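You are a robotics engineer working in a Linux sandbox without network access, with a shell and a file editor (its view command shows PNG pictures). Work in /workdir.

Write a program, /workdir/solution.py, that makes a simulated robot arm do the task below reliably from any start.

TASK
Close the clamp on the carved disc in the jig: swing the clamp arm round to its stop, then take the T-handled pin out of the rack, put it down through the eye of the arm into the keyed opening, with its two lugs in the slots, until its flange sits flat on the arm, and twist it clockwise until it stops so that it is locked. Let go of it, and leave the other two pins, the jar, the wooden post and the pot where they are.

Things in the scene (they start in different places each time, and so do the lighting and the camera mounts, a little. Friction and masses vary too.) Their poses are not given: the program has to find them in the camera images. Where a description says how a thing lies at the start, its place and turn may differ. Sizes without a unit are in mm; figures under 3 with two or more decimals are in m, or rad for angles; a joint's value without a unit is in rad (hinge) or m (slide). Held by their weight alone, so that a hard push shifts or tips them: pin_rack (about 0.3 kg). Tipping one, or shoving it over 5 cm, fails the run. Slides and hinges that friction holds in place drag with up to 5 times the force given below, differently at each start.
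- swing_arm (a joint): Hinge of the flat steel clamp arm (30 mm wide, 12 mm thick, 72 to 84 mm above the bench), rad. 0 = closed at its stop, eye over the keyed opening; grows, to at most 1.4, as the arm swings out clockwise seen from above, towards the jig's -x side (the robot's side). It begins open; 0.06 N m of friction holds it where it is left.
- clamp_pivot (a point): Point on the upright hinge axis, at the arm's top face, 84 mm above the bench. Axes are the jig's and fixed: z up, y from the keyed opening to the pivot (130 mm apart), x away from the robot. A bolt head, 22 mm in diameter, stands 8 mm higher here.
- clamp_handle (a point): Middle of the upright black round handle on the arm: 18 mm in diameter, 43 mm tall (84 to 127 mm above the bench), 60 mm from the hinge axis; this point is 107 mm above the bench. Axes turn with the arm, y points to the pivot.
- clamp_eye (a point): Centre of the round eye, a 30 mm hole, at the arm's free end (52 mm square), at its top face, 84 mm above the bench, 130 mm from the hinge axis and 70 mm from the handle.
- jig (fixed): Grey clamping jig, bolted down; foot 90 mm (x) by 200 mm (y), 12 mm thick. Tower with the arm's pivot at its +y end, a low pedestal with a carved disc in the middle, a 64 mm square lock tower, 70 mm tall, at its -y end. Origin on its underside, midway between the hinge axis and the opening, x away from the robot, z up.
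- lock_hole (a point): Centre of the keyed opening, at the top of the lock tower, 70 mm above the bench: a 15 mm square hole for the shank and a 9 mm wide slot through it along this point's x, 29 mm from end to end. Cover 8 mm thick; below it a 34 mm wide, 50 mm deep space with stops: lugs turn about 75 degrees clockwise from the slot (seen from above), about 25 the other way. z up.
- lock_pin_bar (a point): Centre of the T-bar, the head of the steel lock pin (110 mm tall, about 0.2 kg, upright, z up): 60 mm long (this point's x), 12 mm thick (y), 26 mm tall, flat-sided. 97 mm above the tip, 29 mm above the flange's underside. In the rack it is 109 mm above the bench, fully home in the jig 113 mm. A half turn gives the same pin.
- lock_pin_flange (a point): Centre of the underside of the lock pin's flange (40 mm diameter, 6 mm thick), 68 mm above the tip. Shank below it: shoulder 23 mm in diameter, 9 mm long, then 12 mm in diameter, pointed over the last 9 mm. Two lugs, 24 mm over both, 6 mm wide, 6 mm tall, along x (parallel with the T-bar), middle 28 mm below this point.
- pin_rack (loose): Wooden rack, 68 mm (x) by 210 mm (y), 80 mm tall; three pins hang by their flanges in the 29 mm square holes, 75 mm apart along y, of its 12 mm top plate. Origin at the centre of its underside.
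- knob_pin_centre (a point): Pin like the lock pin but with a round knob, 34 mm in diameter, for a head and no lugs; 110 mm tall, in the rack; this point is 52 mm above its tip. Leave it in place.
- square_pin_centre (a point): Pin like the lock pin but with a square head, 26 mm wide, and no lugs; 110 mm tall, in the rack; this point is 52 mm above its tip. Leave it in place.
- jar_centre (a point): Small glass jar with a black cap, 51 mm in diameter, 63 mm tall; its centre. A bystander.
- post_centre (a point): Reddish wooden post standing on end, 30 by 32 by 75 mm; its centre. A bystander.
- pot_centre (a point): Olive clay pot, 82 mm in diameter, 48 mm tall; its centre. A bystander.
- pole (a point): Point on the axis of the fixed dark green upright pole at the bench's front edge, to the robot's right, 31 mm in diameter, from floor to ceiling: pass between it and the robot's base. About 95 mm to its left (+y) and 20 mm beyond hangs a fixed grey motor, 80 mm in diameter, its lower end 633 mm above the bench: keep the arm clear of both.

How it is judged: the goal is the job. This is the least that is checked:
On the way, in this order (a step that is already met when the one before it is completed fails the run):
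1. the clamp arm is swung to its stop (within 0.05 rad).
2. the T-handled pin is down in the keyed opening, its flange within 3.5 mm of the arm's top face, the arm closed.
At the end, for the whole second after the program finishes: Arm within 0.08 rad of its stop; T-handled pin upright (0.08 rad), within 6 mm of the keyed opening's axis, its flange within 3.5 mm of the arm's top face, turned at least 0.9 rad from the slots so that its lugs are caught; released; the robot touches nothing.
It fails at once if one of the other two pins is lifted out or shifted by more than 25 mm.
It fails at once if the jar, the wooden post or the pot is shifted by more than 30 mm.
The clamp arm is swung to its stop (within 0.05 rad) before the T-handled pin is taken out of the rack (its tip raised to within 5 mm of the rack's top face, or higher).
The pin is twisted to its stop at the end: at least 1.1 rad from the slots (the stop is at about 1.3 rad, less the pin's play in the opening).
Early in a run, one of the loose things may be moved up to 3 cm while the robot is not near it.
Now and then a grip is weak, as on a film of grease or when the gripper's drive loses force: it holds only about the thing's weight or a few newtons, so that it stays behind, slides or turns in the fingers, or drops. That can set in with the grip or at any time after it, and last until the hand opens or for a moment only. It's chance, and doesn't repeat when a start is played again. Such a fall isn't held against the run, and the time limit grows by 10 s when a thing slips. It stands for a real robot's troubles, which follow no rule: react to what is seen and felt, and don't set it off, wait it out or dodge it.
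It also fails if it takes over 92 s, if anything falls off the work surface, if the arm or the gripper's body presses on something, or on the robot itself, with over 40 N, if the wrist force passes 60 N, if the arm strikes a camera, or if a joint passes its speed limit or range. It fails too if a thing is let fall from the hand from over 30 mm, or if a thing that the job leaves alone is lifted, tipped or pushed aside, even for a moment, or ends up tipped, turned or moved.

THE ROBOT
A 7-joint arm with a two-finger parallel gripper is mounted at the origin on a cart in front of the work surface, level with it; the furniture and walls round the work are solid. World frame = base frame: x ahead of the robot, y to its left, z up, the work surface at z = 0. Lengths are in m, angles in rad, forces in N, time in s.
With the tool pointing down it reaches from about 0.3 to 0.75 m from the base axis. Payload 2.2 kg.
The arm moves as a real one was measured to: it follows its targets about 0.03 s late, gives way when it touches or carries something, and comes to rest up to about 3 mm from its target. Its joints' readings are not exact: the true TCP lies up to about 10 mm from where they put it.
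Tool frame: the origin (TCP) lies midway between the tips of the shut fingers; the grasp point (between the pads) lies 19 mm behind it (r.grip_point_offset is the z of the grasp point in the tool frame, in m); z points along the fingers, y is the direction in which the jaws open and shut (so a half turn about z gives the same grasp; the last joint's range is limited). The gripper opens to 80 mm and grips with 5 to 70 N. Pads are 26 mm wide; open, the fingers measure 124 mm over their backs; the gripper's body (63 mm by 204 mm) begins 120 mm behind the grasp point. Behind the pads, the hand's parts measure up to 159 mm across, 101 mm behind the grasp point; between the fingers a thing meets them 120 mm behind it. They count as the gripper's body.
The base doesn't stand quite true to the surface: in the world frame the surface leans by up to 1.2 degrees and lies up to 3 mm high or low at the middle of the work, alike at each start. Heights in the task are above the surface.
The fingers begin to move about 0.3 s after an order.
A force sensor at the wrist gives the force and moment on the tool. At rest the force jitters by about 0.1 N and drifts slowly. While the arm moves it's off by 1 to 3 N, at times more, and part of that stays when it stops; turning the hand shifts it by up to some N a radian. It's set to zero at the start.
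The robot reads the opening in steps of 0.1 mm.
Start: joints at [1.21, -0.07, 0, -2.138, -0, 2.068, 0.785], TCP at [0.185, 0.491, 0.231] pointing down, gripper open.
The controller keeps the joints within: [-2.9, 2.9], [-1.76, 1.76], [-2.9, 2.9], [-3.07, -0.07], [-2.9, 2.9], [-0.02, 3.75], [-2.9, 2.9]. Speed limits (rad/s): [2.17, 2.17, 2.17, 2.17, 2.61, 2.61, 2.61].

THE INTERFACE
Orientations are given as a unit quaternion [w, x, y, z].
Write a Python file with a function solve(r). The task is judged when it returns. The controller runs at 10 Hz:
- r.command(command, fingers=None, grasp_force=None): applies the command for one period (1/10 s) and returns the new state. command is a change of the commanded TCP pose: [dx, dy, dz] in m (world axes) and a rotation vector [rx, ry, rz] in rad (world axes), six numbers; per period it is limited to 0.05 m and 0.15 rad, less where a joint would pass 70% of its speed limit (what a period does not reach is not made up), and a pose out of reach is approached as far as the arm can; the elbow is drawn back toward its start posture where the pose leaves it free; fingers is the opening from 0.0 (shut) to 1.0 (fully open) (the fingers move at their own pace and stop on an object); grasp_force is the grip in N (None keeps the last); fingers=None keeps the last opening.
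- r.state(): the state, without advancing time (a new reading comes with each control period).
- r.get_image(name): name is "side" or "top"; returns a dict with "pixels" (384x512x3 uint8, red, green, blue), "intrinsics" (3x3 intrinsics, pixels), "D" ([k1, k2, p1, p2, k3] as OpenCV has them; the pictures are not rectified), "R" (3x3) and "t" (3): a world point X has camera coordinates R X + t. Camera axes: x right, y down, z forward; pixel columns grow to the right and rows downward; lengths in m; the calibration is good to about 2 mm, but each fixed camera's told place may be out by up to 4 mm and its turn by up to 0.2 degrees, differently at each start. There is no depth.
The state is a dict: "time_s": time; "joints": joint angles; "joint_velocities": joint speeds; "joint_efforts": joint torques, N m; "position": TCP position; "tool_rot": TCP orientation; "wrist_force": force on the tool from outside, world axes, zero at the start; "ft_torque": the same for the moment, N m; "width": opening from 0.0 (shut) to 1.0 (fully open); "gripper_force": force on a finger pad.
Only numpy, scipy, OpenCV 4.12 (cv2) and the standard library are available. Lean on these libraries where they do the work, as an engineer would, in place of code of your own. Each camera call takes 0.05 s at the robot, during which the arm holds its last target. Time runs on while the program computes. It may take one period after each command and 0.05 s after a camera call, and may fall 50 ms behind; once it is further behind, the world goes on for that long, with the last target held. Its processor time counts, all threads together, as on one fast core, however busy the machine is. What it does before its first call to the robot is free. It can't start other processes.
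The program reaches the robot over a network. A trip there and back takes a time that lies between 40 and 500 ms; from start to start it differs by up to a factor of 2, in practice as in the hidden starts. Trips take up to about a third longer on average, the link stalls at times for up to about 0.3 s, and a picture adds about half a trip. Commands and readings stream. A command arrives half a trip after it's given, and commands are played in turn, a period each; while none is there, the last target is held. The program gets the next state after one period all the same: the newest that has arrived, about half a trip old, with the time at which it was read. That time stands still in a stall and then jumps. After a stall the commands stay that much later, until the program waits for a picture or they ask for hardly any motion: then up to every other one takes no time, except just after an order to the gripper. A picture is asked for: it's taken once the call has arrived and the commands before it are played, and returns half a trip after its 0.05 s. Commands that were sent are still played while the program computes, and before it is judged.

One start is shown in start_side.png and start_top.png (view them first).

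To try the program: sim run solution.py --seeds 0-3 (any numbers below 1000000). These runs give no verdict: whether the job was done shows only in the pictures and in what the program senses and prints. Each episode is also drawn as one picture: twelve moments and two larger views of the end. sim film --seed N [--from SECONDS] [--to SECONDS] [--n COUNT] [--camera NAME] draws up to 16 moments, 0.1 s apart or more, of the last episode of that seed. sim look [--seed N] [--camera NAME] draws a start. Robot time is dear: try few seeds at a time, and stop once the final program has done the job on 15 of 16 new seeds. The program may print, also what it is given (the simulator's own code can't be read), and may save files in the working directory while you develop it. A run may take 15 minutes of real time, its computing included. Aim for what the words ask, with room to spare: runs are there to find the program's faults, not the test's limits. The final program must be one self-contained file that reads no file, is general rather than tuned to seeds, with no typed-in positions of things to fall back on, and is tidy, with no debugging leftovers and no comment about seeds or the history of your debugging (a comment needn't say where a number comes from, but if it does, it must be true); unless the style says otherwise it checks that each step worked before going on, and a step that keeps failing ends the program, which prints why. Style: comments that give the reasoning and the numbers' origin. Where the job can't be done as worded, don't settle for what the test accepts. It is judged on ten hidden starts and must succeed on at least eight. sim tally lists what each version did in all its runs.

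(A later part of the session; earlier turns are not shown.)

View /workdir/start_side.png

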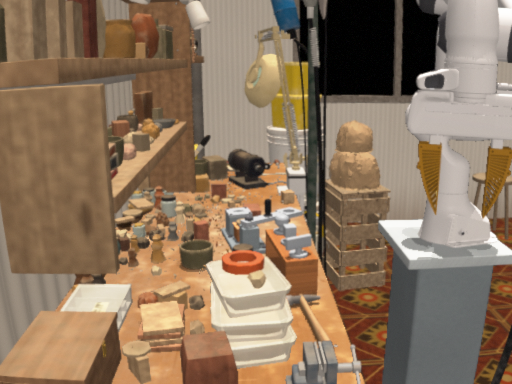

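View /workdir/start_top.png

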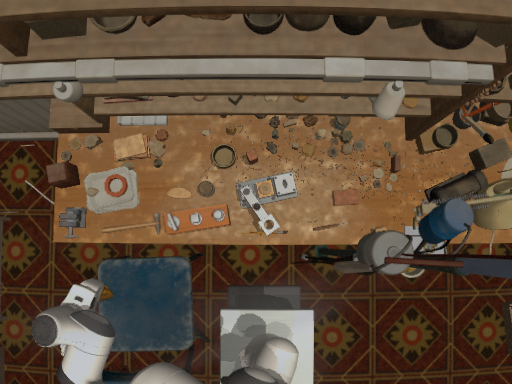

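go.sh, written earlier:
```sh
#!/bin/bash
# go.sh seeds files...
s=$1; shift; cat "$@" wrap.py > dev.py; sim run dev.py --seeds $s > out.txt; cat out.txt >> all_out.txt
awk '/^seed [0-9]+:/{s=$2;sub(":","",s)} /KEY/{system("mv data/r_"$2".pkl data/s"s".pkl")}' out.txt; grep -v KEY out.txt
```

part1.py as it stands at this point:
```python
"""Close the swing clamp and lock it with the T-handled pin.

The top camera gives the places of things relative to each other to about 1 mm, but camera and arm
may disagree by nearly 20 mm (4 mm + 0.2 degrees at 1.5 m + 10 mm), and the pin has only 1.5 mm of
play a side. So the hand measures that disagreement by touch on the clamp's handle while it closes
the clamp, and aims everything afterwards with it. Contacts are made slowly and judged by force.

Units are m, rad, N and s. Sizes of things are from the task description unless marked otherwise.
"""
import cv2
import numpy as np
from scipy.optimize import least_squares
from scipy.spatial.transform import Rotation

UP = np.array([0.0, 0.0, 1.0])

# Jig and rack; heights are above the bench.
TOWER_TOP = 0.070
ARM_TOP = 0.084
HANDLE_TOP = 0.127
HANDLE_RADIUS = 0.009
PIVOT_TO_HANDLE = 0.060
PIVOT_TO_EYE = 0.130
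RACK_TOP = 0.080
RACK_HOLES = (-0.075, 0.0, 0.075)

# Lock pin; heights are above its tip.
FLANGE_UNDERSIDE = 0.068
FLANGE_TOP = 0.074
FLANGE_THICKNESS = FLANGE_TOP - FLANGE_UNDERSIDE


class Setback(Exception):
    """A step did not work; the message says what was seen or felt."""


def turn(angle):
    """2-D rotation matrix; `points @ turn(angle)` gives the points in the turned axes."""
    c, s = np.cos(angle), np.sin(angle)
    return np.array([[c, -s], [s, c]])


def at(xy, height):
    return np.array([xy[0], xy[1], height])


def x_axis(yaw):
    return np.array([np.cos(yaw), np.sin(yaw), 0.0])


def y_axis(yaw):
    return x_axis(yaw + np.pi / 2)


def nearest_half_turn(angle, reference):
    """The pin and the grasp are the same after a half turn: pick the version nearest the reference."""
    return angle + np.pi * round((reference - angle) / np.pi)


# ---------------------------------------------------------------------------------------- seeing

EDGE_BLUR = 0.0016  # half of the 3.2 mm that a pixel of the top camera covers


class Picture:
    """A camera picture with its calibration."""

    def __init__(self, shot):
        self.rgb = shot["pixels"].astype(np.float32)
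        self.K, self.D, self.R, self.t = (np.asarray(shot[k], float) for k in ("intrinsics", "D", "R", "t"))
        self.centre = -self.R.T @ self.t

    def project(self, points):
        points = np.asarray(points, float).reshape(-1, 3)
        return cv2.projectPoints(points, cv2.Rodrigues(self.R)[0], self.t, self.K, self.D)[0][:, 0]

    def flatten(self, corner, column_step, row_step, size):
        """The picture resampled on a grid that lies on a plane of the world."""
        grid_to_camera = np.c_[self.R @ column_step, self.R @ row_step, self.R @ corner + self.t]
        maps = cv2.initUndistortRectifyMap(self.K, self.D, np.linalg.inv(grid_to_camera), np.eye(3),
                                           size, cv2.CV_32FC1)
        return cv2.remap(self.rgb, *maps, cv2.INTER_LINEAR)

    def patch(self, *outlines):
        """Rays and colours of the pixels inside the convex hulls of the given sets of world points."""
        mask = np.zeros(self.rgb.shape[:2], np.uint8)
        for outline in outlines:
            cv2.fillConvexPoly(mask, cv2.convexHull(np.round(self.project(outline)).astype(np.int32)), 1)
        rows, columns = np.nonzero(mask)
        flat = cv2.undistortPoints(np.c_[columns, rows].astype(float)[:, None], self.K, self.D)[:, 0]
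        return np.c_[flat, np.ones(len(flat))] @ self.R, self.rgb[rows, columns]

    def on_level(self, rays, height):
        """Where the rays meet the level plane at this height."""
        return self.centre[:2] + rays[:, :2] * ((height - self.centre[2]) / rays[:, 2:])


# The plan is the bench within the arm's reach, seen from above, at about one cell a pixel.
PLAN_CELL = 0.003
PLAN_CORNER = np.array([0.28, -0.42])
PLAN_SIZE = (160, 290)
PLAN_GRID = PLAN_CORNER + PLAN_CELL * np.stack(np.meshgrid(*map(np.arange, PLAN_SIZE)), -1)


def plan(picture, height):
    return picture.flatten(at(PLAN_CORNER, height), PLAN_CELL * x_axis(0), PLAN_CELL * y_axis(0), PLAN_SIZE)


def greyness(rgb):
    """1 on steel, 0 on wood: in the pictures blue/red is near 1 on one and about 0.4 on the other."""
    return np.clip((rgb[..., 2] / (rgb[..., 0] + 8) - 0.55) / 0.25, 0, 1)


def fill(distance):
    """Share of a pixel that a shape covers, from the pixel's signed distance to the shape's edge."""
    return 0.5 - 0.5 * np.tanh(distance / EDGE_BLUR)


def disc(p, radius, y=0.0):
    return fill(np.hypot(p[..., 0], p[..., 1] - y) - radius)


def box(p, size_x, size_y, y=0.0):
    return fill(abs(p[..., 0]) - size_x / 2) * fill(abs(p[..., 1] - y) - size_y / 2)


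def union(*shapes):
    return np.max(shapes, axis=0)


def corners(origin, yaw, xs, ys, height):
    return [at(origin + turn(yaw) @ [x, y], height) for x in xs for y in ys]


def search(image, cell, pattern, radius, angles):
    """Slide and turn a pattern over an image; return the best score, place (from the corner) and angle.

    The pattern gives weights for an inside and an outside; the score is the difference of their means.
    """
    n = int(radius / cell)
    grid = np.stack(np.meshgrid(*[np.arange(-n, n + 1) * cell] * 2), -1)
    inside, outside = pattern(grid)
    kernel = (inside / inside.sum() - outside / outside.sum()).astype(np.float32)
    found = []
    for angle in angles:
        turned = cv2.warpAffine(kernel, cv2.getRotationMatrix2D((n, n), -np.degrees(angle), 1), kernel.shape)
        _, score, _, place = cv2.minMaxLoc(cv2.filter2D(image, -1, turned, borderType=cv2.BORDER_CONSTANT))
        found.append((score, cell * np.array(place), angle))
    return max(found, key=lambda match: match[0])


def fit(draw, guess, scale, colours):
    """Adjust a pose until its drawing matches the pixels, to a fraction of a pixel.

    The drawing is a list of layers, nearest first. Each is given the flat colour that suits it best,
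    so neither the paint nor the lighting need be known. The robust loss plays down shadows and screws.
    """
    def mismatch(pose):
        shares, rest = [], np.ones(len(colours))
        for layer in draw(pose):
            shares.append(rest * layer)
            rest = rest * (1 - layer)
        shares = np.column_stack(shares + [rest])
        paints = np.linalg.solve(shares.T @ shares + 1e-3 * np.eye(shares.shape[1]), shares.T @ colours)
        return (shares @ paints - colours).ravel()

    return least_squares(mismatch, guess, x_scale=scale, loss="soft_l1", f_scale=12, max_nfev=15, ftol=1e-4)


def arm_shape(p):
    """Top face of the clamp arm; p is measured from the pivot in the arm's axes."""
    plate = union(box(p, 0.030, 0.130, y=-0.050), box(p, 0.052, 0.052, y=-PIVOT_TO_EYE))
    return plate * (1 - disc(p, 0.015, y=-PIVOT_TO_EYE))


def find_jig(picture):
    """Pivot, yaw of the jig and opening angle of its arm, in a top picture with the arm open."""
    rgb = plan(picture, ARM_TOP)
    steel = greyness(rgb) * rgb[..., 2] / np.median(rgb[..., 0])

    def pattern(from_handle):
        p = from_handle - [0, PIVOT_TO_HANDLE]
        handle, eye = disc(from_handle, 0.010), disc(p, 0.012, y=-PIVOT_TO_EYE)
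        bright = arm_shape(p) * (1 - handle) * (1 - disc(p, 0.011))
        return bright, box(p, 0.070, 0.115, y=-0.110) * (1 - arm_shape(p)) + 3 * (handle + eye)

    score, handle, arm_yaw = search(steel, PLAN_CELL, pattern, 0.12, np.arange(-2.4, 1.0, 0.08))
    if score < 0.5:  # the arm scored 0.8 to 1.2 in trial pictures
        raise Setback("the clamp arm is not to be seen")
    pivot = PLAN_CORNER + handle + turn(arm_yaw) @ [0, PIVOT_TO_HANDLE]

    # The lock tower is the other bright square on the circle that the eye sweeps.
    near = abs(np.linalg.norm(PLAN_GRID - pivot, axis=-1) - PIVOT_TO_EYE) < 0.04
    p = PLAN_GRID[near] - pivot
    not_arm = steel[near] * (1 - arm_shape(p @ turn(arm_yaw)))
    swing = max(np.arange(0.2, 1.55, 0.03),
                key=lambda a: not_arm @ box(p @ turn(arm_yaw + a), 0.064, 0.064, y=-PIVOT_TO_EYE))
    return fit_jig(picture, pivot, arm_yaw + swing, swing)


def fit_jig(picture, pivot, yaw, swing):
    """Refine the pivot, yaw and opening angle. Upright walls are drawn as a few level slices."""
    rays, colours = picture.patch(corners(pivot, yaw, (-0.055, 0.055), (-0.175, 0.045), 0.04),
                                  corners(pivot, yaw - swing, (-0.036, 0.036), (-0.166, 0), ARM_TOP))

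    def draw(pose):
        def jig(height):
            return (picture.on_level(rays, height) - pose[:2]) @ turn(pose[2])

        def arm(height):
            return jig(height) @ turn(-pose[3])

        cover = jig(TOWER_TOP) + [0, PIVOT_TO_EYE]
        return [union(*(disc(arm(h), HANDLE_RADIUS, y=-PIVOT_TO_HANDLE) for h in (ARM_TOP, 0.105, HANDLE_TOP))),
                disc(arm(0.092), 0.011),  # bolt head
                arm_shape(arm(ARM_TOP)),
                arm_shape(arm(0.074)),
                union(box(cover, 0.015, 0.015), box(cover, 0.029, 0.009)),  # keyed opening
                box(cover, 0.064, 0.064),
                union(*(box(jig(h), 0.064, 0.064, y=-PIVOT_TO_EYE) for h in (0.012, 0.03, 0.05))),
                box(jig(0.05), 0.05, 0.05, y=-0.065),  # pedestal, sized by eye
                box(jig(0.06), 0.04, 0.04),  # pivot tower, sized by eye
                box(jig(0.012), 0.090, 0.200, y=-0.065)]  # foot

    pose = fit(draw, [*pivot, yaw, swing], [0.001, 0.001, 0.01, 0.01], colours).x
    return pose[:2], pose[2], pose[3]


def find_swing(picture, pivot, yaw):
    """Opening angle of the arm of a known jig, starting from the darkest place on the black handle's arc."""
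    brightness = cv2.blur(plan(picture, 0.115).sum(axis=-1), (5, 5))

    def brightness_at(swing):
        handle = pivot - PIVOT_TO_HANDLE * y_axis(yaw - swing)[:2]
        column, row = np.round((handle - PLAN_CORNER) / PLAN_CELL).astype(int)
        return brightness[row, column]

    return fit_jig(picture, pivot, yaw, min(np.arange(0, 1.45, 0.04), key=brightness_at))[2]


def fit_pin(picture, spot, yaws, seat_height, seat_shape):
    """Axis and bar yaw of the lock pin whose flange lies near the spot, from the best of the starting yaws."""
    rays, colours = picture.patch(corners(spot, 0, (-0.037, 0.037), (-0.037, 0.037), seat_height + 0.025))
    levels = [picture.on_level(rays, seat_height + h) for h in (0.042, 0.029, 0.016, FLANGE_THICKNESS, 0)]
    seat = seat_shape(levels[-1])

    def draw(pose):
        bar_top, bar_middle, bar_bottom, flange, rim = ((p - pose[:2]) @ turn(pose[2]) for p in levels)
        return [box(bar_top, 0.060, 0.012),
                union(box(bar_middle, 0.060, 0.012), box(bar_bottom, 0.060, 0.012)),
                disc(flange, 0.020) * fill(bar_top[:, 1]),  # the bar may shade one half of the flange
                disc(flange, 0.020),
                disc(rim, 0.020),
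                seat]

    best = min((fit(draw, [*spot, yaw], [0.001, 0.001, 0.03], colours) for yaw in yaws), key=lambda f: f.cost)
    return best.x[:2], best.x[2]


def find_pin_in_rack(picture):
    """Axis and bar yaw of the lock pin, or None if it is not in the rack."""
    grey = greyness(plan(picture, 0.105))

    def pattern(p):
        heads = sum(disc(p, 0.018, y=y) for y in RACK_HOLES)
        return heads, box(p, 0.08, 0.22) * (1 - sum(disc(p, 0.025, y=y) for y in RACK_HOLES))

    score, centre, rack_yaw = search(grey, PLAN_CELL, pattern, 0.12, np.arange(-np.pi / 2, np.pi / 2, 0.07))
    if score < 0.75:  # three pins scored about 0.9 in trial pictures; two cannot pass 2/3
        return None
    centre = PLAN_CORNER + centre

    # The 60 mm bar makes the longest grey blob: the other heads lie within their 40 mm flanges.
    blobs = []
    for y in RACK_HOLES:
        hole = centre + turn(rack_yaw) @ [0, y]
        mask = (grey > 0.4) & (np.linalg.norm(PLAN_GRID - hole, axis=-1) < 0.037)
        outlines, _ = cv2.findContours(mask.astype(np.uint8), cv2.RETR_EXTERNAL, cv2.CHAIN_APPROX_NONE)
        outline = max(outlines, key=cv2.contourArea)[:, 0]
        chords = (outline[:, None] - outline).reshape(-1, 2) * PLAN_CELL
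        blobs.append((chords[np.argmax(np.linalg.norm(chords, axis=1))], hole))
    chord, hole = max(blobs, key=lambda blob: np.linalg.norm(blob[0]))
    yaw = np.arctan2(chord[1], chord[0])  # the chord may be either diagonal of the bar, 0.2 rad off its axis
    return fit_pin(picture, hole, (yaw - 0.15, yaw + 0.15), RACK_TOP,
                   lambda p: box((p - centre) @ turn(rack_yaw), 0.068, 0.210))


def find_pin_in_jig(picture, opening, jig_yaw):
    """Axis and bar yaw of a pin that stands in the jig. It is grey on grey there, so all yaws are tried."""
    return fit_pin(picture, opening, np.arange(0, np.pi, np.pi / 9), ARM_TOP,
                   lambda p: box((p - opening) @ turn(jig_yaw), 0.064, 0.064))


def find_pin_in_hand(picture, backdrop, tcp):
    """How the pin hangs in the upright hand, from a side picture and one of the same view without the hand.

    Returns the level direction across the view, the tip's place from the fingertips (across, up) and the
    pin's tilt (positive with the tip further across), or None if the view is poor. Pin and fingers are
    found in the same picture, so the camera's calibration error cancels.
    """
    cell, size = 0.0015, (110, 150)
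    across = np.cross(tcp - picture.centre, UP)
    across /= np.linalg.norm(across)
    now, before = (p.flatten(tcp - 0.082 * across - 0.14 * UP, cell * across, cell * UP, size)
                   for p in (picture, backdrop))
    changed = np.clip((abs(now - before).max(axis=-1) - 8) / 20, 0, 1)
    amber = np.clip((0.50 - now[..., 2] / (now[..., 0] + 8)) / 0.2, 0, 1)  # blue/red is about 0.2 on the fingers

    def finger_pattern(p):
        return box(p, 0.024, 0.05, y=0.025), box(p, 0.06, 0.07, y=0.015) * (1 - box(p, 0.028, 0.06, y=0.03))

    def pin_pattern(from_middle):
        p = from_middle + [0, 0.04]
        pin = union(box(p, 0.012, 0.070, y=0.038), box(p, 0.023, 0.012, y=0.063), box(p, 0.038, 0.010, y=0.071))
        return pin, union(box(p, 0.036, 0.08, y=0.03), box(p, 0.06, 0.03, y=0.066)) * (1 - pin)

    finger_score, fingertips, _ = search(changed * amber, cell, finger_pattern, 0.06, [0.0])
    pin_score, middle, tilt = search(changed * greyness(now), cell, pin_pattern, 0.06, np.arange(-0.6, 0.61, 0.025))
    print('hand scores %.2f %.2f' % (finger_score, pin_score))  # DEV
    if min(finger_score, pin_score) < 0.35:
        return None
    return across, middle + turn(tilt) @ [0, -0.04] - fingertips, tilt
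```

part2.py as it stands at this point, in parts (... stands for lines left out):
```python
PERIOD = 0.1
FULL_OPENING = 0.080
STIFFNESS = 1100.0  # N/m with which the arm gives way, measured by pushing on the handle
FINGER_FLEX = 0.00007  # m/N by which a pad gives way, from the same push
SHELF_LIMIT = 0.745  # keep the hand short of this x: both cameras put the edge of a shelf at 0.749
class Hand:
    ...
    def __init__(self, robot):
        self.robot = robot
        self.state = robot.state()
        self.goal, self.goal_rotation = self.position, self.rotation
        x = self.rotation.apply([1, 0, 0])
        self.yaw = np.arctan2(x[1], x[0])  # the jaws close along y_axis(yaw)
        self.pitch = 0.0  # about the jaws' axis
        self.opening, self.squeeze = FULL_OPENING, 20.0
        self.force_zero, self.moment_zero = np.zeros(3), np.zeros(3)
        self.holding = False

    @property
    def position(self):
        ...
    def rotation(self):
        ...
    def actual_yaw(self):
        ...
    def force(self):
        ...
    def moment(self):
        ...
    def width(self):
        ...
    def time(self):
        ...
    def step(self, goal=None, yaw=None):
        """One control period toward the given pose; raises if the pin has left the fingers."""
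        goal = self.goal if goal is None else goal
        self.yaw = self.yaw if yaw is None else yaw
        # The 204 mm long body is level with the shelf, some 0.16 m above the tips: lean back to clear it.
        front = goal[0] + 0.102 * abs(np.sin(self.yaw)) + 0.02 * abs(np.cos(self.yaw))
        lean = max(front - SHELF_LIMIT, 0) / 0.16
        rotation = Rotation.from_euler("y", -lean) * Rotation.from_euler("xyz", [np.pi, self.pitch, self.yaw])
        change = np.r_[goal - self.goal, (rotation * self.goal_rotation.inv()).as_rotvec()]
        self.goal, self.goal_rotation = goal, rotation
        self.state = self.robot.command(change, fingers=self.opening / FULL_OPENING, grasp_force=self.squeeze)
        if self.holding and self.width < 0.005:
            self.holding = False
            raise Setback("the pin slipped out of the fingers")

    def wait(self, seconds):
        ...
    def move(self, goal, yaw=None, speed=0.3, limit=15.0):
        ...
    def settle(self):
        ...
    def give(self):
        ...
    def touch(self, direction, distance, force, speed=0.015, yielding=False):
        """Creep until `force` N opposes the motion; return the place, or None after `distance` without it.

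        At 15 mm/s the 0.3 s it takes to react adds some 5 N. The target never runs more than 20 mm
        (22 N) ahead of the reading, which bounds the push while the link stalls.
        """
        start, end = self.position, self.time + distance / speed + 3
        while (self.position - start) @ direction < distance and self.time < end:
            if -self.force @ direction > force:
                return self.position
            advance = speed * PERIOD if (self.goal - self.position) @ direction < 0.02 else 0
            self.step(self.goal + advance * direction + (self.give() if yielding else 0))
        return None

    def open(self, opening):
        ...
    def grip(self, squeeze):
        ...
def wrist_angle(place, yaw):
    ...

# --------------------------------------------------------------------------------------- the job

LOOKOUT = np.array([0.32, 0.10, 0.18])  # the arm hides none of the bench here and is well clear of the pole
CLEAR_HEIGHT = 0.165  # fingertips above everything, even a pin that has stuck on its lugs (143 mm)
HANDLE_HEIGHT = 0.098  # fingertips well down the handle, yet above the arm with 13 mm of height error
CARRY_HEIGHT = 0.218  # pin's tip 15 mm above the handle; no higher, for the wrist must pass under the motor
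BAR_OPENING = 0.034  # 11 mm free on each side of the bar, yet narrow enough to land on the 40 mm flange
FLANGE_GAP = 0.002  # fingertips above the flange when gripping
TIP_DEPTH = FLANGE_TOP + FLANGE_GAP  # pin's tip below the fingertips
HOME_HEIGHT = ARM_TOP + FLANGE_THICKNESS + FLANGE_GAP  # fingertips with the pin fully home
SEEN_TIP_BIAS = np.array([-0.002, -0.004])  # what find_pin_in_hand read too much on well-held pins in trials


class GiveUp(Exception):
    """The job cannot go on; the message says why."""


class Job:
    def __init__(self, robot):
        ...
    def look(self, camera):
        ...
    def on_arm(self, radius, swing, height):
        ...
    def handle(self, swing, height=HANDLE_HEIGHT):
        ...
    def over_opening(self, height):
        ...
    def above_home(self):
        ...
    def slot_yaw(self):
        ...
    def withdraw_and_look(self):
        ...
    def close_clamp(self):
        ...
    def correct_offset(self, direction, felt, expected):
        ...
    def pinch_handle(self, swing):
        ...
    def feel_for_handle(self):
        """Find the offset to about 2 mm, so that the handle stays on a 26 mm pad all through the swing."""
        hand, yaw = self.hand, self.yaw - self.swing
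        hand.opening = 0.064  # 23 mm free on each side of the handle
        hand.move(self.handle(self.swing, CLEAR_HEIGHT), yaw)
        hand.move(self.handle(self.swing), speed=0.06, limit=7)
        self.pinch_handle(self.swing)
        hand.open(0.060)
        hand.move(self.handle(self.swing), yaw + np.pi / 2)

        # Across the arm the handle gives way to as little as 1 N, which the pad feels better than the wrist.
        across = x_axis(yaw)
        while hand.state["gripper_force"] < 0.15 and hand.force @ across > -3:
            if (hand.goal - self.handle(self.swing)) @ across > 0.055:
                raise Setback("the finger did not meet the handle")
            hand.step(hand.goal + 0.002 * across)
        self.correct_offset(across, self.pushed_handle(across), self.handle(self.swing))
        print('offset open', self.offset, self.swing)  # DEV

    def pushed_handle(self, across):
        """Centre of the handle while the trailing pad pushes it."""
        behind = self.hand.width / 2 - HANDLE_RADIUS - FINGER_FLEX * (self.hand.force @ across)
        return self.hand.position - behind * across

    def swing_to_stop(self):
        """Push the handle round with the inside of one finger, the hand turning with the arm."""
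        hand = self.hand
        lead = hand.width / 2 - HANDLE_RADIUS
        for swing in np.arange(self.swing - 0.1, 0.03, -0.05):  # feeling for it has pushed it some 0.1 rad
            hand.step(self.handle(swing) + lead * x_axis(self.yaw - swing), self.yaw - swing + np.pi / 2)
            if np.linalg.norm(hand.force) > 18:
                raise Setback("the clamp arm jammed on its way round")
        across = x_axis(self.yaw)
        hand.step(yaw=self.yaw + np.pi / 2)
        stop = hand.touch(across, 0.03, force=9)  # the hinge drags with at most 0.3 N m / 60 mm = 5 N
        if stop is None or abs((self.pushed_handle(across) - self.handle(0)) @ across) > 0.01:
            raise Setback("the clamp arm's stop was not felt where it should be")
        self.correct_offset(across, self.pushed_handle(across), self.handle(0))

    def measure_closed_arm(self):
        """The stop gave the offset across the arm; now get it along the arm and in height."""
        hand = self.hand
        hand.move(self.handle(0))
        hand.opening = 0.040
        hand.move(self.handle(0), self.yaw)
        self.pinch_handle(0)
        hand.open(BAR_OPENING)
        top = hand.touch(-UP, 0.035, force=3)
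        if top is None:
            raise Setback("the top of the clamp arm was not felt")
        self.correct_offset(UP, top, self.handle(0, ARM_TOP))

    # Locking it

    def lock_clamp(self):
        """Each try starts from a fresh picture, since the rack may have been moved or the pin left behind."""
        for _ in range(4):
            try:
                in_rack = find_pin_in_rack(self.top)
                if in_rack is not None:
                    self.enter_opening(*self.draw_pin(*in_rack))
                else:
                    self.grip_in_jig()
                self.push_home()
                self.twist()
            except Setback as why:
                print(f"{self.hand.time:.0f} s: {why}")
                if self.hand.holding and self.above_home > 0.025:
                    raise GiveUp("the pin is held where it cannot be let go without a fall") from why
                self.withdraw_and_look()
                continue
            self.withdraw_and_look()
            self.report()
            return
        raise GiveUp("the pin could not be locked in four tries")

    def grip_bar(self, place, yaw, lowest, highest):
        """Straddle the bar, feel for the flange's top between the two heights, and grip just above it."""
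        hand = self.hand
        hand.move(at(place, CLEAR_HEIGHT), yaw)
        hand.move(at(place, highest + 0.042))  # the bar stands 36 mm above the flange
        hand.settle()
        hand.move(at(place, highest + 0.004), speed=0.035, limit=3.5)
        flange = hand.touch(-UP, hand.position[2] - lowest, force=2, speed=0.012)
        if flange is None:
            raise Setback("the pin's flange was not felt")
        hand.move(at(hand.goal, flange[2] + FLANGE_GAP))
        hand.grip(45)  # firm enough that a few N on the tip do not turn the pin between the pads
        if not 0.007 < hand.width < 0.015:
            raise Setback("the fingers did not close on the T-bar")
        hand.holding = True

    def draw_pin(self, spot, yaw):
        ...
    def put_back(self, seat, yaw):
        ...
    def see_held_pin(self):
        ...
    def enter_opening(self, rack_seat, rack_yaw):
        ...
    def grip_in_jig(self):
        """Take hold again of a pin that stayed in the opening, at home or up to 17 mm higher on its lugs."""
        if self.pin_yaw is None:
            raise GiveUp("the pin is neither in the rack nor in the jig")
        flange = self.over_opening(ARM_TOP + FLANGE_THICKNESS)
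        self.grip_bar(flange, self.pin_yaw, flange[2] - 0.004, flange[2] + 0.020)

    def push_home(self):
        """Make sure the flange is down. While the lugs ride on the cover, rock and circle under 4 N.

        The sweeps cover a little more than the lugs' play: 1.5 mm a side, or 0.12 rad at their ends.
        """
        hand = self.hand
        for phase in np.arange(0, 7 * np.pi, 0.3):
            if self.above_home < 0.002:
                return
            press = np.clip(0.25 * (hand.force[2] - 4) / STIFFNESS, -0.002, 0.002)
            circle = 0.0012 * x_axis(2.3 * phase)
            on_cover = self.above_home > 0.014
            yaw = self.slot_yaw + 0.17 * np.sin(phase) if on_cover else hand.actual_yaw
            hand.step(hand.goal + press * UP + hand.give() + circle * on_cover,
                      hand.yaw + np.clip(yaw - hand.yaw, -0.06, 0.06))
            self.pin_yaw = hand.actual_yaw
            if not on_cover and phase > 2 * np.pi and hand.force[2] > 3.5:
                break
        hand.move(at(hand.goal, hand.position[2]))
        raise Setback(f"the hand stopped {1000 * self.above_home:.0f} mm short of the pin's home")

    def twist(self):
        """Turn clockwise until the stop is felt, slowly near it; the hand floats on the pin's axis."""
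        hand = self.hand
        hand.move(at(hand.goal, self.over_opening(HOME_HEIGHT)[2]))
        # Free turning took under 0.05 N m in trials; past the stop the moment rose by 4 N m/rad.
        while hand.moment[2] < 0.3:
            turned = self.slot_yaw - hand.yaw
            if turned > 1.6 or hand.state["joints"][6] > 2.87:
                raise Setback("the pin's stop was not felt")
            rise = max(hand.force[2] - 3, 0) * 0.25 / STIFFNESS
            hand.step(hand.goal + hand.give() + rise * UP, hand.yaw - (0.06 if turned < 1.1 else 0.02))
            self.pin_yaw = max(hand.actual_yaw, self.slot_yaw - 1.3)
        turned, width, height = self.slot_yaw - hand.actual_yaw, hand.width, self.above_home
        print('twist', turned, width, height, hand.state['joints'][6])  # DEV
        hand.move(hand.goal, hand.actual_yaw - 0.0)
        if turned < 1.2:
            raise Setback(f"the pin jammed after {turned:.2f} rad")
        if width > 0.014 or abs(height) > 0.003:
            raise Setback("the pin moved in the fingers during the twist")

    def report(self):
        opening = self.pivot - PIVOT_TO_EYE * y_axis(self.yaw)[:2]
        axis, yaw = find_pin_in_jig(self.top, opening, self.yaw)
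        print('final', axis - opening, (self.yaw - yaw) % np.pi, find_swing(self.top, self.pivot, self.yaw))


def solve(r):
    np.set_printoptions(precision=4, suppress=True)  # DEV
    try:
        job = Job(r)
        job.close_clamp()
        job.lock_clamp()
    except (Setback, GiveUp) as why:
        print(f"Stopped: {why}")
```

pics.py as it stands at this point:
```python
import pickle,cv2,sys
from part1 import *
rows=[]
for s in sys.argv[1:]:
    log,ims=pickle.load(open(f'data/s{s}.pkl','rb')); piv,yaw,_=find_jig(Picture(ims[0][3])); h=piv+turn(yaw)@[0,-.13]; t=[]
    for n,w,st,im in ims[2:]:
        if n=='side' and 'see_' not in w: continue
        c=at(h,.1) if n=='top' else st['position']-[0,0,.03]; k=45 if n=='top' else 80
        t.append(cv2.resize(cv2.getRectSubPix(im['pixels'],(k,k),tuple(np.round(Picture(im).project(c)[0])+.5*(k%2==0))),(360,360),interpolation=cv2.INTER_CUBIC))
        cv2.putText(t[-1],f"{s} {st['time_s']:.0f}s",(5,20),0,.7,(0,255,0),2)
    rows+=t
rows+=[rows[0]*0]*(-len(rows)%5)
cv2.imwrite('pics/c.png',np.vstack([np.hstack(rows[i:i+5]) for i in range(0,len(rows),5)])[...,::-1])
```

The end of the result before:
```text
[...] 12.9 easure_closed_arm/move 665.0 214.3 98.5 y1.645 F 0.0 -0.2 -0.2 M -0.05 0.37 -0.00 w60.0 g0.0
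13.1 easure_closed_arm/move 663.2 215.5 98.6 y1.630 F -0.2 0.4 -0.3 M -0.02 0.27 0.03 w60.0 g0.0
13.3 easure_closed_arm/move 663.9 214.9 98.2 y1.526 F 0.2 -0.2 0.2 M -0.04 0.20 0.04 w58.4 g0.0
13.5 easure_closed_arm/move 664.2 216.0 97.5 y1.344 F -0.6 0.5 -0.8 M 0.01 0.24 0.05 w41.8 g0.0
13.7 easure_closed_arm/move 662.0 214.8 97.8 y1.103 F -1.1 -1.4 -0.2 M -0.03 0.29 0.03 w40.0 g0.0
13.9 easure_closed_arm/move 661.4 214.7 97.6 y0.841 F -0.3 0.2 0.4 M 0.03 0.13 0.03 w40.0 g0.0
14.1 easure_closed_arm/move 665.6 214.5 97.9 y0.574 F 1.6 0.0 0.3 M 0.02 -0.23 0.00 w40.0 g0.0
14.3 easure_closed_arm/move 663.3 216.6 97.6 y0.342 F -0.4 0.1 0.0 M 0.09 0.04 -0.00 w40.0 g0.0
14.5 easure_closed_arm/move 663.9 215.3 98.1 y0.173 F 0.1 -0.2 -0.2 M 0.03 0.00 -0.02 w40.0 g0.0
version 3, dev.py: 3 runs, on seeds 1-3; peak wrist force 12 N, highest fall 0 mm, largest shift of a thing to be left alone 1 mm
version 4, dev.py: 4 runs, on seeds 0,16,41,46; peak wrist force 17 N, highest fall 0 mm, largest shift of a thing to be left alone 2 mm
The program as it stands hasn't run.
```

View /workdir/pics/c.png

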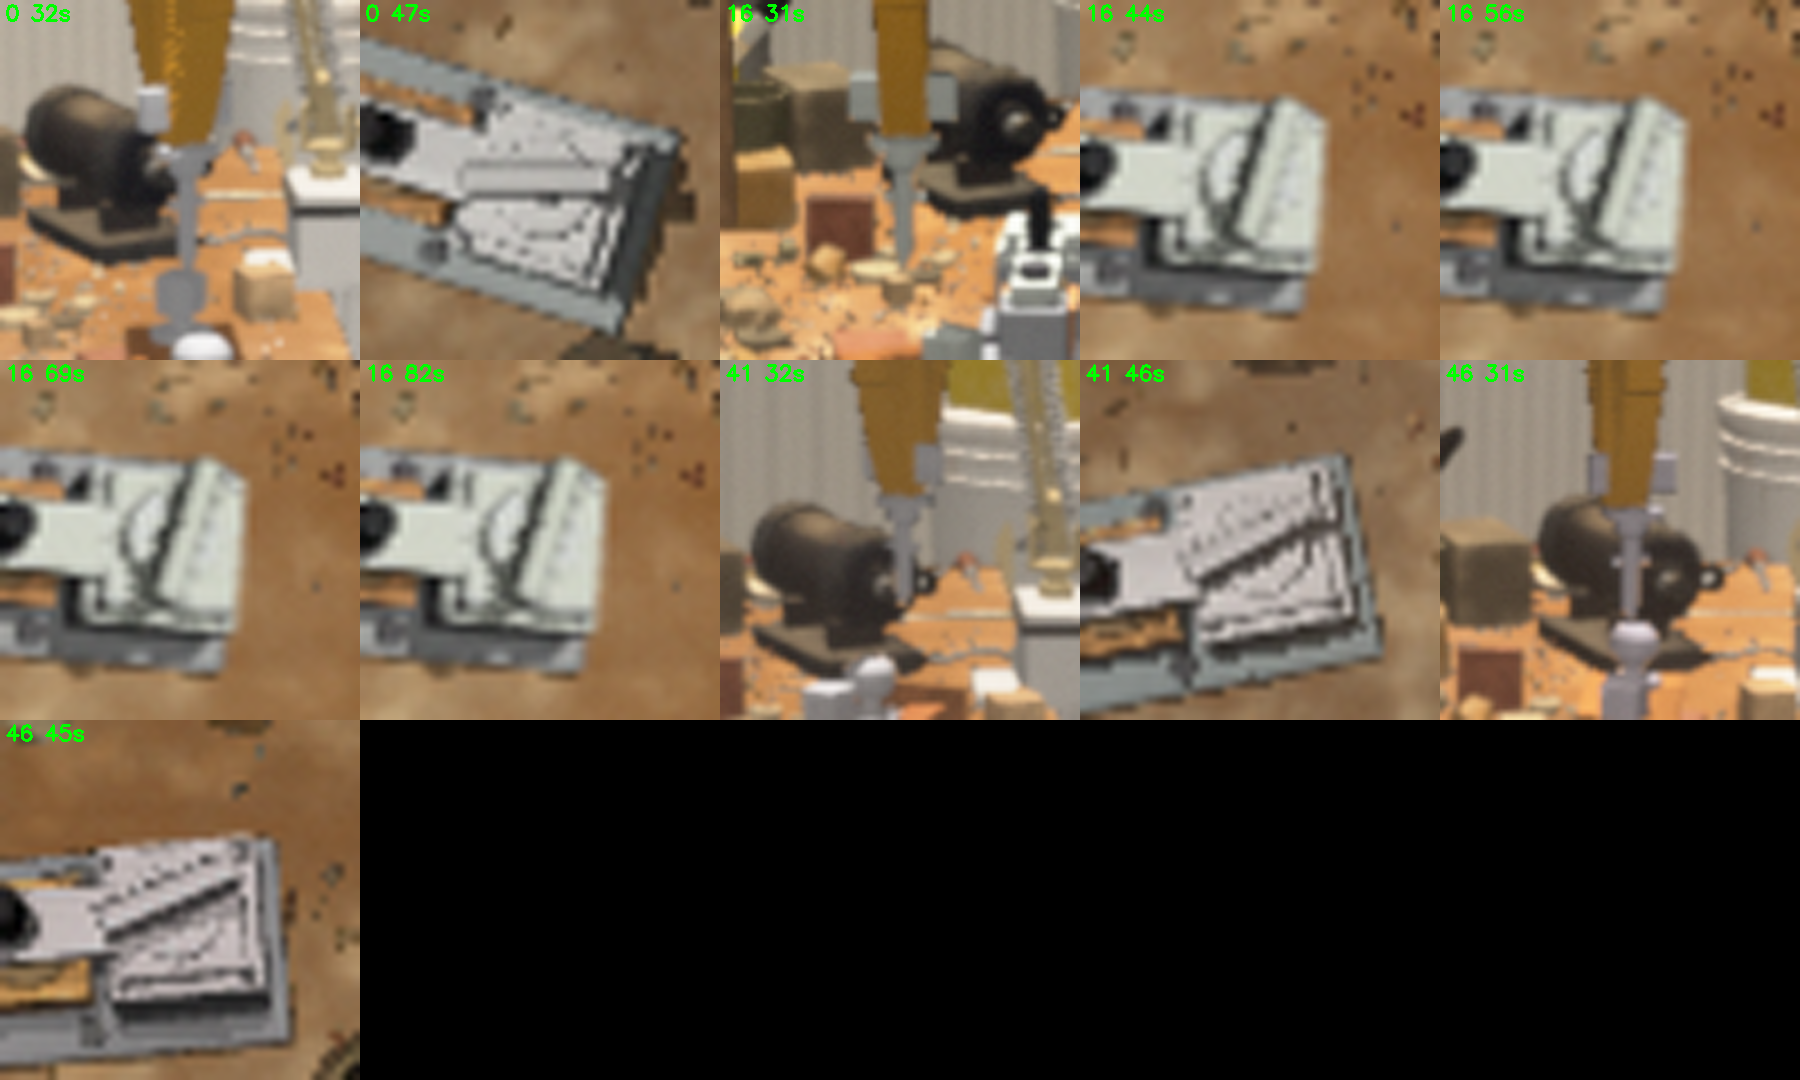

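```bash
cd /workdir; cat > ed.py <<'E'
def sub(f,*pairs):
    s=open(f).read()
    for a,b in pairs:
        assert s.count(a)==1,(s.count(a),a)
        s=s.replace(a,b)
    open(f,'w').write(s)
def between(f,a,b,new):
    s=open(f).read(); i=s.index(a); j=s.index(b,i); open(f,'w').write(s[:i]+new+s[j:])
E
python3 - <<'E'
from ed import *
sub('part1.py',("""    return across, middle + turn""","""    # Seen aslant the fingers look wider than the pattern; above the bar their outline is symmetric.
    column, row = np.round(fingertips / cell).astype(int)
    band = (changed * amber)[row + 26:row + 38].sum(axis=0) * (abs(np.arange(size[0]) - column) < 26)
    fingertips[0] = cell * np.mean(np.nonzero(band >= band.max() / 2))
    return across, middle + turn"""))
sub('part2.py',("""                return self.position
            advance""","""                contact, self.contact_force = self.position, -self.force @ direction
                self.step(self.goal + direction * ((contact - self.goal) @ direction))
                return contact
            advance"""),
("return the place, or None after `distance` without it.","ease off and return the place (None if never felt)."),
("        self.holding = False\n\n    @property","        self.lean = 0.0  # back from the shelf\n        self.holding = False\n\n    @property"),
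("        lean = max(","        self.lean = max("),('"y", -lean)','"y", -self.lean)'),
("contact, self.contact_force = self.position, -self.force @ direction","contact = self.position"),
("""        self.correct_offset(across, self.pushed_handle(across), self.handle(self.swing))
""","""        self.correct_offset(across, hand.position - PUSH_LEAD * across, self.handle(self.swing))
"""),
("hand.open(0.060)","hand.open(PUSH_OPENING)"),
("BAR_OPENING = ","PUSH_OPENING = 0.060  # wide enough for the hand to turn round the handle before it is centred\nPUSH_LEAD = PUSH_OPENING / 2 - HANDLE_RADIUS  # hand's centre ahead of the handle's while one pad pushes it\nBAR_OPENING = "))
between('part2.py',"    def pushed_handle","    def measure_closed_arm",'''    def swing_to_stop(self):
        """Push the handle round with the inside of one finger, the hand turning with the arm."""
        hand = self.hand
        for swing in np.arange(self.swing - 0.1, 0.03, -0.05):  # feeling for it has pushed it some 0.1 rad
            hand.step(self.handle(swing) + PUSH_LEAD * x_axis(self.yaw - swing), self.yaw - swing + np.pi / 2)
            if np.linalg.norm(hand.force) > 18:
                raise Setback("the clamp arm jammed on its way round")
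        hand.step(yaw=self.yaw + np.pi / 2)
        across, push = x_axis(self.yaw), 9  # the hinge drags with at most 0.3 N m / 60 mm = 5 N
        expected = self.handle(0) + (PUSH_LEAD + FINGER_FLEX * push) * across
        stop = hand.touch(across, 0.04, force=push)
        if stop is None or abs((stop - expected) @ across) > 0.01:
            raise Setback("the clamp arm's stop was not felt where it should be")
        self.correct_offset(across, stop, expected)

''')
between('part2.py',"    def push_home","def solve",'''    def push_home(self):
        """Make sure the flange is down. If the lugs hold it up, rock about the slots and circle under 4 N.

        The rocking goes a little beyond the lugs' play, which is 1.5 mm a side at a radius of 12 mm.
        """
        hand = self.hand
        for phase in np.arange(0, 5 * np.pi, 0.3):
            if self.above_home < 0.002:
                return
            press = np.clip(0.25 * (hand.force[2] - 4) / STIFFNESS, -0.002, 0.002)
            rock = self.slot_yaw + 0.15 * np.sin(phase) - hand.yaw
            hand.step(hand.goal + press * UP + hand.give() + 0.0012 * x_axis(2.3 * phase),
                      hand.yaw + np.clip(rock, -0.06, 0.06))
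            self.pin_yaw = hand.actual_yaw
        hand.move(at(hand.goal, hand.position[2]), self.slot_yaw)
        raise Setback(f"the hand stopped {1000 * self.above_home:.0f} mm short of the pin's home")

    def twist(self):
        """Turn clockwise until the stop is felt, slowly near it; the hand floats on the pin's axis."""
        hand = self.hand
        home = self.over_opening(HOME_HEIGHT)[2]
        hand.move(at(hand.goal, home))
        hand.wait(0.3)
        # Free turning took under 0.1 N m in trials; past the stop the moment rose by about 4 N m/rad.
        while hand.moment[2] < 0.3:
            turned = self.slot_yaw - hand.yaw
            if turned > 1.6 or hand.state["joints"][6] > 2.87:
                raise Setback("the pin's stop was not felt")
            height = home + 0.020 * hand.lean  # a leaning flange stands on its rim
            hand.step(at(hand.goal + hand.give(), height), hand.yaw - (0.06 if turned < 1.1 else 0.02))
            self.pin_yaw = max(hand.actual_yaw, self.slot_yaw - STOP_ANGLE)
        turned, width, height = self.slot_yaw - hand.actual_yaw, hand.width, self.above_home
        print('twist', turned, width, height, hand.state['joints'][6])  # DEV
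        hand.move(hand.goal, hand.actual_yaw)
        if turned < STOP_ANGLE - 0.1:
            raise Setback(f"the pin jammed after {turned:.2f} rad")
        if width > 0.014 or abs(height) > 0.0035:  # a bar that lags behind the hand prises the jaws apart
            raise Setback("the pin moved in the fingers during the twist")

    def looks_locked(self):
        """Whether the last top picture shows the arm closed and the bar at its stop."""
        opening = self.pivot - PIVOT_TO_EYE * y_axis(self.yaw)[:2]
        axis, yaw = find_pin_in_jig(self.top, opening, self.yaw)
        turned, swing = (self.yaw - yaw) % np.pi, find_swing(self.top, self.pivot, self.yaw)
        print('final', axis - opening)  # DEV
        print(f"{self.hand.time:.0f} s: stop felt; seen: pin turned {turned:.2f} rad, arm at {swing:.3f} rad")
        return abs(turned - STOP_ANGLE) < 0.15 and swing < 0.05


''')
between('part2.py',"    def lock_clamp","    def grip_bar",'''    def lock_clamp(self):
        """Each try starts from a fresh picture, since the rack may have been moved or the pin left behind."""
        stops_felt = 0
        for _ in range(4):
            try:
                in_rack = find_pin_in_rack(self.top)
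                if in_rack is not None:
                    self.enter_opening(*self.draw_pin(*in_rack))
                else:
                    self.grip_in_jig()
                self.push_home()
                self.twist()
            except Setback as why:
                print(f"{self.hand.time:.0f} s: {why}")
                if self.hand.holding and self.above_home > 0.045:
                    raise GiveUp("the pin is held where it cannot be let go without a fall") from why
                self.withdraw_and_look()
                continue
            self.withdraw_and_look()
            if self.looks_locked():
                return
            stops_felt += 1
            if stops_felt == 2:
                raise GiveUp("the pin was twice felt at its stop, but the picture does not confirm it")
        raise GiveUp("the pin could not be locked in four tries")

''')
sub('part2.py',("SEEN_TIP_BIAS =","STOP_ANGLE = 1.3  # of the lugs, from the slots\nSEEN_TIP_BIAS ="))
E
cat > th.py <<'E'
from part1 import *
import pickle,sys
for s in sys.argv[1:]:
    log,ims=pickle.load(open(f'data/s{s}.pkl','rb')); S=[i for i in ims if i[0]=='side']
    for k in S[1:]:
        if k[2]['position'][0]>.36: r=find_pin_in_hand(Picture(k[3]),Picture(S[0][3]),k[2]['position']); print(s,r and (r[1].round(4),round(r[2],3)))
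E
python3 th.py 0 1 2 3 16 41 46 | grep -v scores; ./go.sh 16,4-11 part1.py part2.py | grep -v drawn
```

```text
0 (array([ 0.    , -0.0775]), np.float64(0.0))
1 (array([ 0.    , -0.0805]), np.float64(0.0))
1 (array([ 0.0015, -0.079 ]), np.float64(0.0))
2 (array([ 0.    , -0.0805]), np.float64(0.0))
2 (array([ 0.0008, -0.0805]), np.float64(0.0))
3 (array([-0.0007, -0.0805]), np.float64(0.0))
3 (array([-0.0015, -0.079 ]), np.float64(0.0))
16 (array([-0.0022, -0.0775]), np.float64(0.0))
41 (array([ 0.0015, -0.079 ]), np.float64(0.0))
46 (array([ 0.0053, -0.079 ]), np.float64(0.0))
seed 16: ran (48.07 s, 0.49 s of it while the program computed)
  peaks (forces smoothed over 0.04 s; joint_speed as a share of its limit): {'wrist_N': 12.08, 'joint_speed': 0.53}
  printed:
    offset open [ 0.0068 -0.002   0.    ] 0.9656138400387418
    closed 0.004263562444839398 [ 0.0072 -0.002   0.0022] 21.5333
    grip [0.0005 0.0008 0.0039] 0.01025888198757764 [0.5943 0.0401 0.0882] -0.05488005644079852
    hand scores 0.93 0.72
    seen (array([-0.0007, -0.079 ]), np.float64(5.551115123125783e-16))
    in [ 0.0004  0.0004 -0.001 ] 38.75
    twist 1.3735244119034795 0.01025888198757764 -0.00028891815316496594 1.767500590368636
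    final [-0.0007 -0.0004]
    46 s: stop felt; seen: pin turned 1.28 rad, arm at 0.003 rad
seed 4: ran (48.95 s, 0.53 s of it while the program computed)
  peaks (forces smoothed over 0.04 s; joint_speed as a share of its limit): {'wrist_N': 15.45, 'joint_speed': 0.51}
  printed:
    offset open [ 0.0113 -0.0022  0.    ] 1.0325588565762782
    closed 0.004621295050157088 [ 0.0119 -0.0021  0.0063] 22.725
    grip [ 0.0004  0.0008 -0.0018] 0.01025888198757764 [ 0.5263 -0.0173  0.0923] -0.4445424561830187
    hand scores 0.85 0.74
    seen (array([ 0.0015, -0.079 ]), np.float64(5.551115123125783e-16))
    in [ 0.0004 -0.0005 -0.0022] 40.025
    twist 1.389165341272453 0.010369192546583852 0.0005382910102455646 2.6710383548379695
    final [-0.0005 -0.0002]
    47 s: stop felt; seen: pin turned 1.28 rad, arm at 0.007 rad
seed 5: ran (49.37 s, 0.55 s of it while the program computed)
  peaks (forces smoothed over 0.04 s; joint_speed as a share of its limit): {'wrist_N': 11.96, 'joint_speed': 0.52}
  printed:
    offset open [ 0.0076 -0.006   0.    ] 1.1725260121722056
    closed 0.0036064218907854656 [ 0.0075 -0.0058  0.0036] 22.5667
    grip [0.0009 0.0011 0.0049] 0.010148571428571429 [0.5878 0.2812 0.0896] -0.719372745346968
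    hand scores 0.77 0.68
    seen (array([ 0.0065, -0.0775]), np.float64(0.0500000000000006))
    in [-0.     -0.0001 -0.001 ] 40.35
    twist 1.3815950738118348 0.010369192546583852 0.0007819933305071719 1.9138797341908003
    final [-0.0004  0.0015]
    48 s: stop felt; seen: pin turned 1.28 rad, arm at 0.007 rad
seed 6: ran (47.18 s, 0.48 s of it while the program computed)
  peaks (forces smoothed over 0.04 s; joint_speed as a share of its limit): {'wrist_N': 13.39, 'joint_speed': 0.52}
  printed:
    offset open [0.0067 0.0004 0.    ] 0.7218579318944153
    closed 0.006987492108270227 [0.0068 0.0003 0.0063] 20.5417
    grip [ 0.0004  0.0009 -0.0018] 0.01025888198757764 [ 0.5367 -0.034   0.0923] -0.3696632207894357
    hand scores 0.88 0.74
    seen (array([ 0.0015, -0.079 ]), np.float64(5.551115123125783e-16))
    in [ 0.0003 -0.0005 -0.0022] 38.1917
    twist 1.381727746734911 0.010369192546583852 0.0003097600901293268 2.5555465376823774
    final [-0.0007  0.0012]
    45 s: stop felt; seen: pin turned 1.28 rad, arm at 0.007 rad
seed 7: ran (74.57 s, 0.75 s of it while the program computed)
  peaks (forces smoothed over 0.04 s; joint_speed as a share of its limit): {'wrist_N': 15.21, 'joint_speed': 0.51}
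  printed:
    offset open [ 0.0056 -0.002   0.    ] 1.240461955704615
    closed 0.007237566949675267 [ 0.0059 -0.0018  0.0057] 22.2917
    grip [ 0.0001 -0.0004 -0.0013] 0.011692919254658386 [ 0.5649 -0.1555  0.0917] -0.03393500485800427
    32 s: the pin slipped out of the fingers
    grip [ 0.0001 -0.0012 -0.0017] 0.011361987577639752 [ 0.5648 -0.1521  0.0917] -0.02862272832871282
    45 s: the pin slipped out of the fingers
    grip [ 0.     -0.0012 -0.0017] 0.009707329192546585 [ 0.5651 -0.1492  0.0917] -0.026637590130380584
    hand scores 0.78 0.73
    seen (array([ 0.0038, -0.079 ]), np.float64(5.551115123125783e-16))
    in [ 0.0005 -0.0006 -0.0023] 65.6083
    twist 1.4139288242063937 0.009817639751552795 -2.8720930201620032e-05 2.6402438225237397
    final [-0.001   0.0015]
    73 s: stop felt; seen: pin turned 1.29 rad, arm at 0.009 rad
seed 8: ran (45.63 s, 0.5 s of it while the program computed)
  peaks (forces smoothed over 0.04 s; joint_speed as a share of its limit): {'wrist_N': 11.54, 'joint_speed': 0.51}
  printed:
    offset open [ 0.009  -0.0003  0.    ] 0.6957013835296733
    closed 0.005368365575204437 [ 0.0084 -0.0002  0.0065] 19.3833
    grip [ 0.0002  0.0006 -0.0024] 0.01025888198757764 [ 0.5393 -0.1119  0.0925] -0.7224061153859735
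    hand scores 0.75 0.77
    seen (array([-0.0007, -0.079 ]), np.float64(5.551115123125783e-16))
    in [ 0.0004  0.     -0.0037] 36.9833
    twist 1.4346524190678867 0.010479503105590062 0.0007688153584196333 2.2153742288096683
    final [-0.0001 -0.0008]
    44 s: stop felt; seen: pin turned 1.28 rad, arm at 0.007 rad
seed 9: ran (49.14 s, 0.54 s of it while the program computed)
  peaks (forces smoothed over 0.04 s; joint_speed as a share of its limit): {'wrist_N': 12.38, 'joint_speed': 0.52}
  printed:
    offset open [ 0.0017 -0.0075  0.    ] 1.2456491206562923
    closed 0.00393891016743 [ 0.0011 -0.0063  0.0034] 22.25
    grip [0.0006 0.0007 0.0046] 0.009707329192546585 [0.6283 0.1953 0.0894] -0.2049986467991638
    hand scores 0.88 0.77
    seen (array([ 0.003 , -0.0775]), np.float64(5.551115123125783e-16))
    in [ 0.0004 -0.     -0.0021] 40.0083
    twist 1.401640637889248 0.009817639751552795 0.00038473715286049814 1.6482270213985455
    final [-0.0005  0.0006]
    47 s: stop felt; seen: pin turned 1.27 rad, arm at 0.003 rad
seed 10: ran (47.38 s, 0.52 s of it while the program computed)
  peaks (forces smoothed over 0.04 s; joint_speed as a share of its limit): {'wrist_N': 16.39, 'joint_speed': 0.52}
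  printed:
    offset open [ 0.0065 -0.003   0.    ] 0.7990511034389272
    closed 0.004925722376768093 [ 0.007  -0.0033  0.0057] 20.4083
    grip [ 0.      0.0003 -0.0021] 0.01025888198757764 [ 0.4932 -0.1577  0.0917] 0.06640077999303173
    hand scores 0.68 0.61
    seen (array([ 0.0008, -0.079 ]), np.float64(5.551115123125783e-16))
    in [ 0.0006  0.0002 -0.0019] 38.05
    twist 1.3875424275397366 0.010369192546583852 -0.0008465649463940822 2.6890082409342138
    final [-0.0003  0.001 ]
    46 s: stop felt; seen: pin turned 1.28 rad, arm at 0.007 rad
seed 11: ran (59.02 s, 0.88 s of it while the program computed)
  peaks (forces smoothed over 0.04 s; joint_speed as a share of its limit): {'wrist_N': 11.28, 'joint_speed': 0.53}
  printed:
    offset open [ 0.0127 -0.0042  0.    ] 0.7124074671849022
    closed 0.003224697241800551 [ 0.0127 -0.0042  0.0039] 20.7167
    grip [0.0005 0.0007 0.004 ] 0.01025888198757764 [0.6582 0.1506 0.0899] 0.012533607710863315
    hand scores 0.87 0.79
    seen (array([ 0.0015, -0.079 ]), np.float64(5.551115123125783e-16))
    in [ 0.0004  0.0002 -0.0013] 37.65
    twist 1.3941020069879277 0.010369192546583852 0.0001107049700170698 2.183305541537614
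    final [-0.0195 -0.0058]
    45 s: stop felt; seen: pin turned 1.69 rad, arm at -0.006 rad
    twist 1.3944998470204055 0.010479503105590062 -0.0003612525997921112 2.204848742305125
    final [-0.0201 -0.0056]
    57 s: stop felt; seen: pin turned 1.71 rad, arm at -0.005 rad
    Stopped: the pin was twice felt at its stop, but the picture does not confirm it
9 run
```

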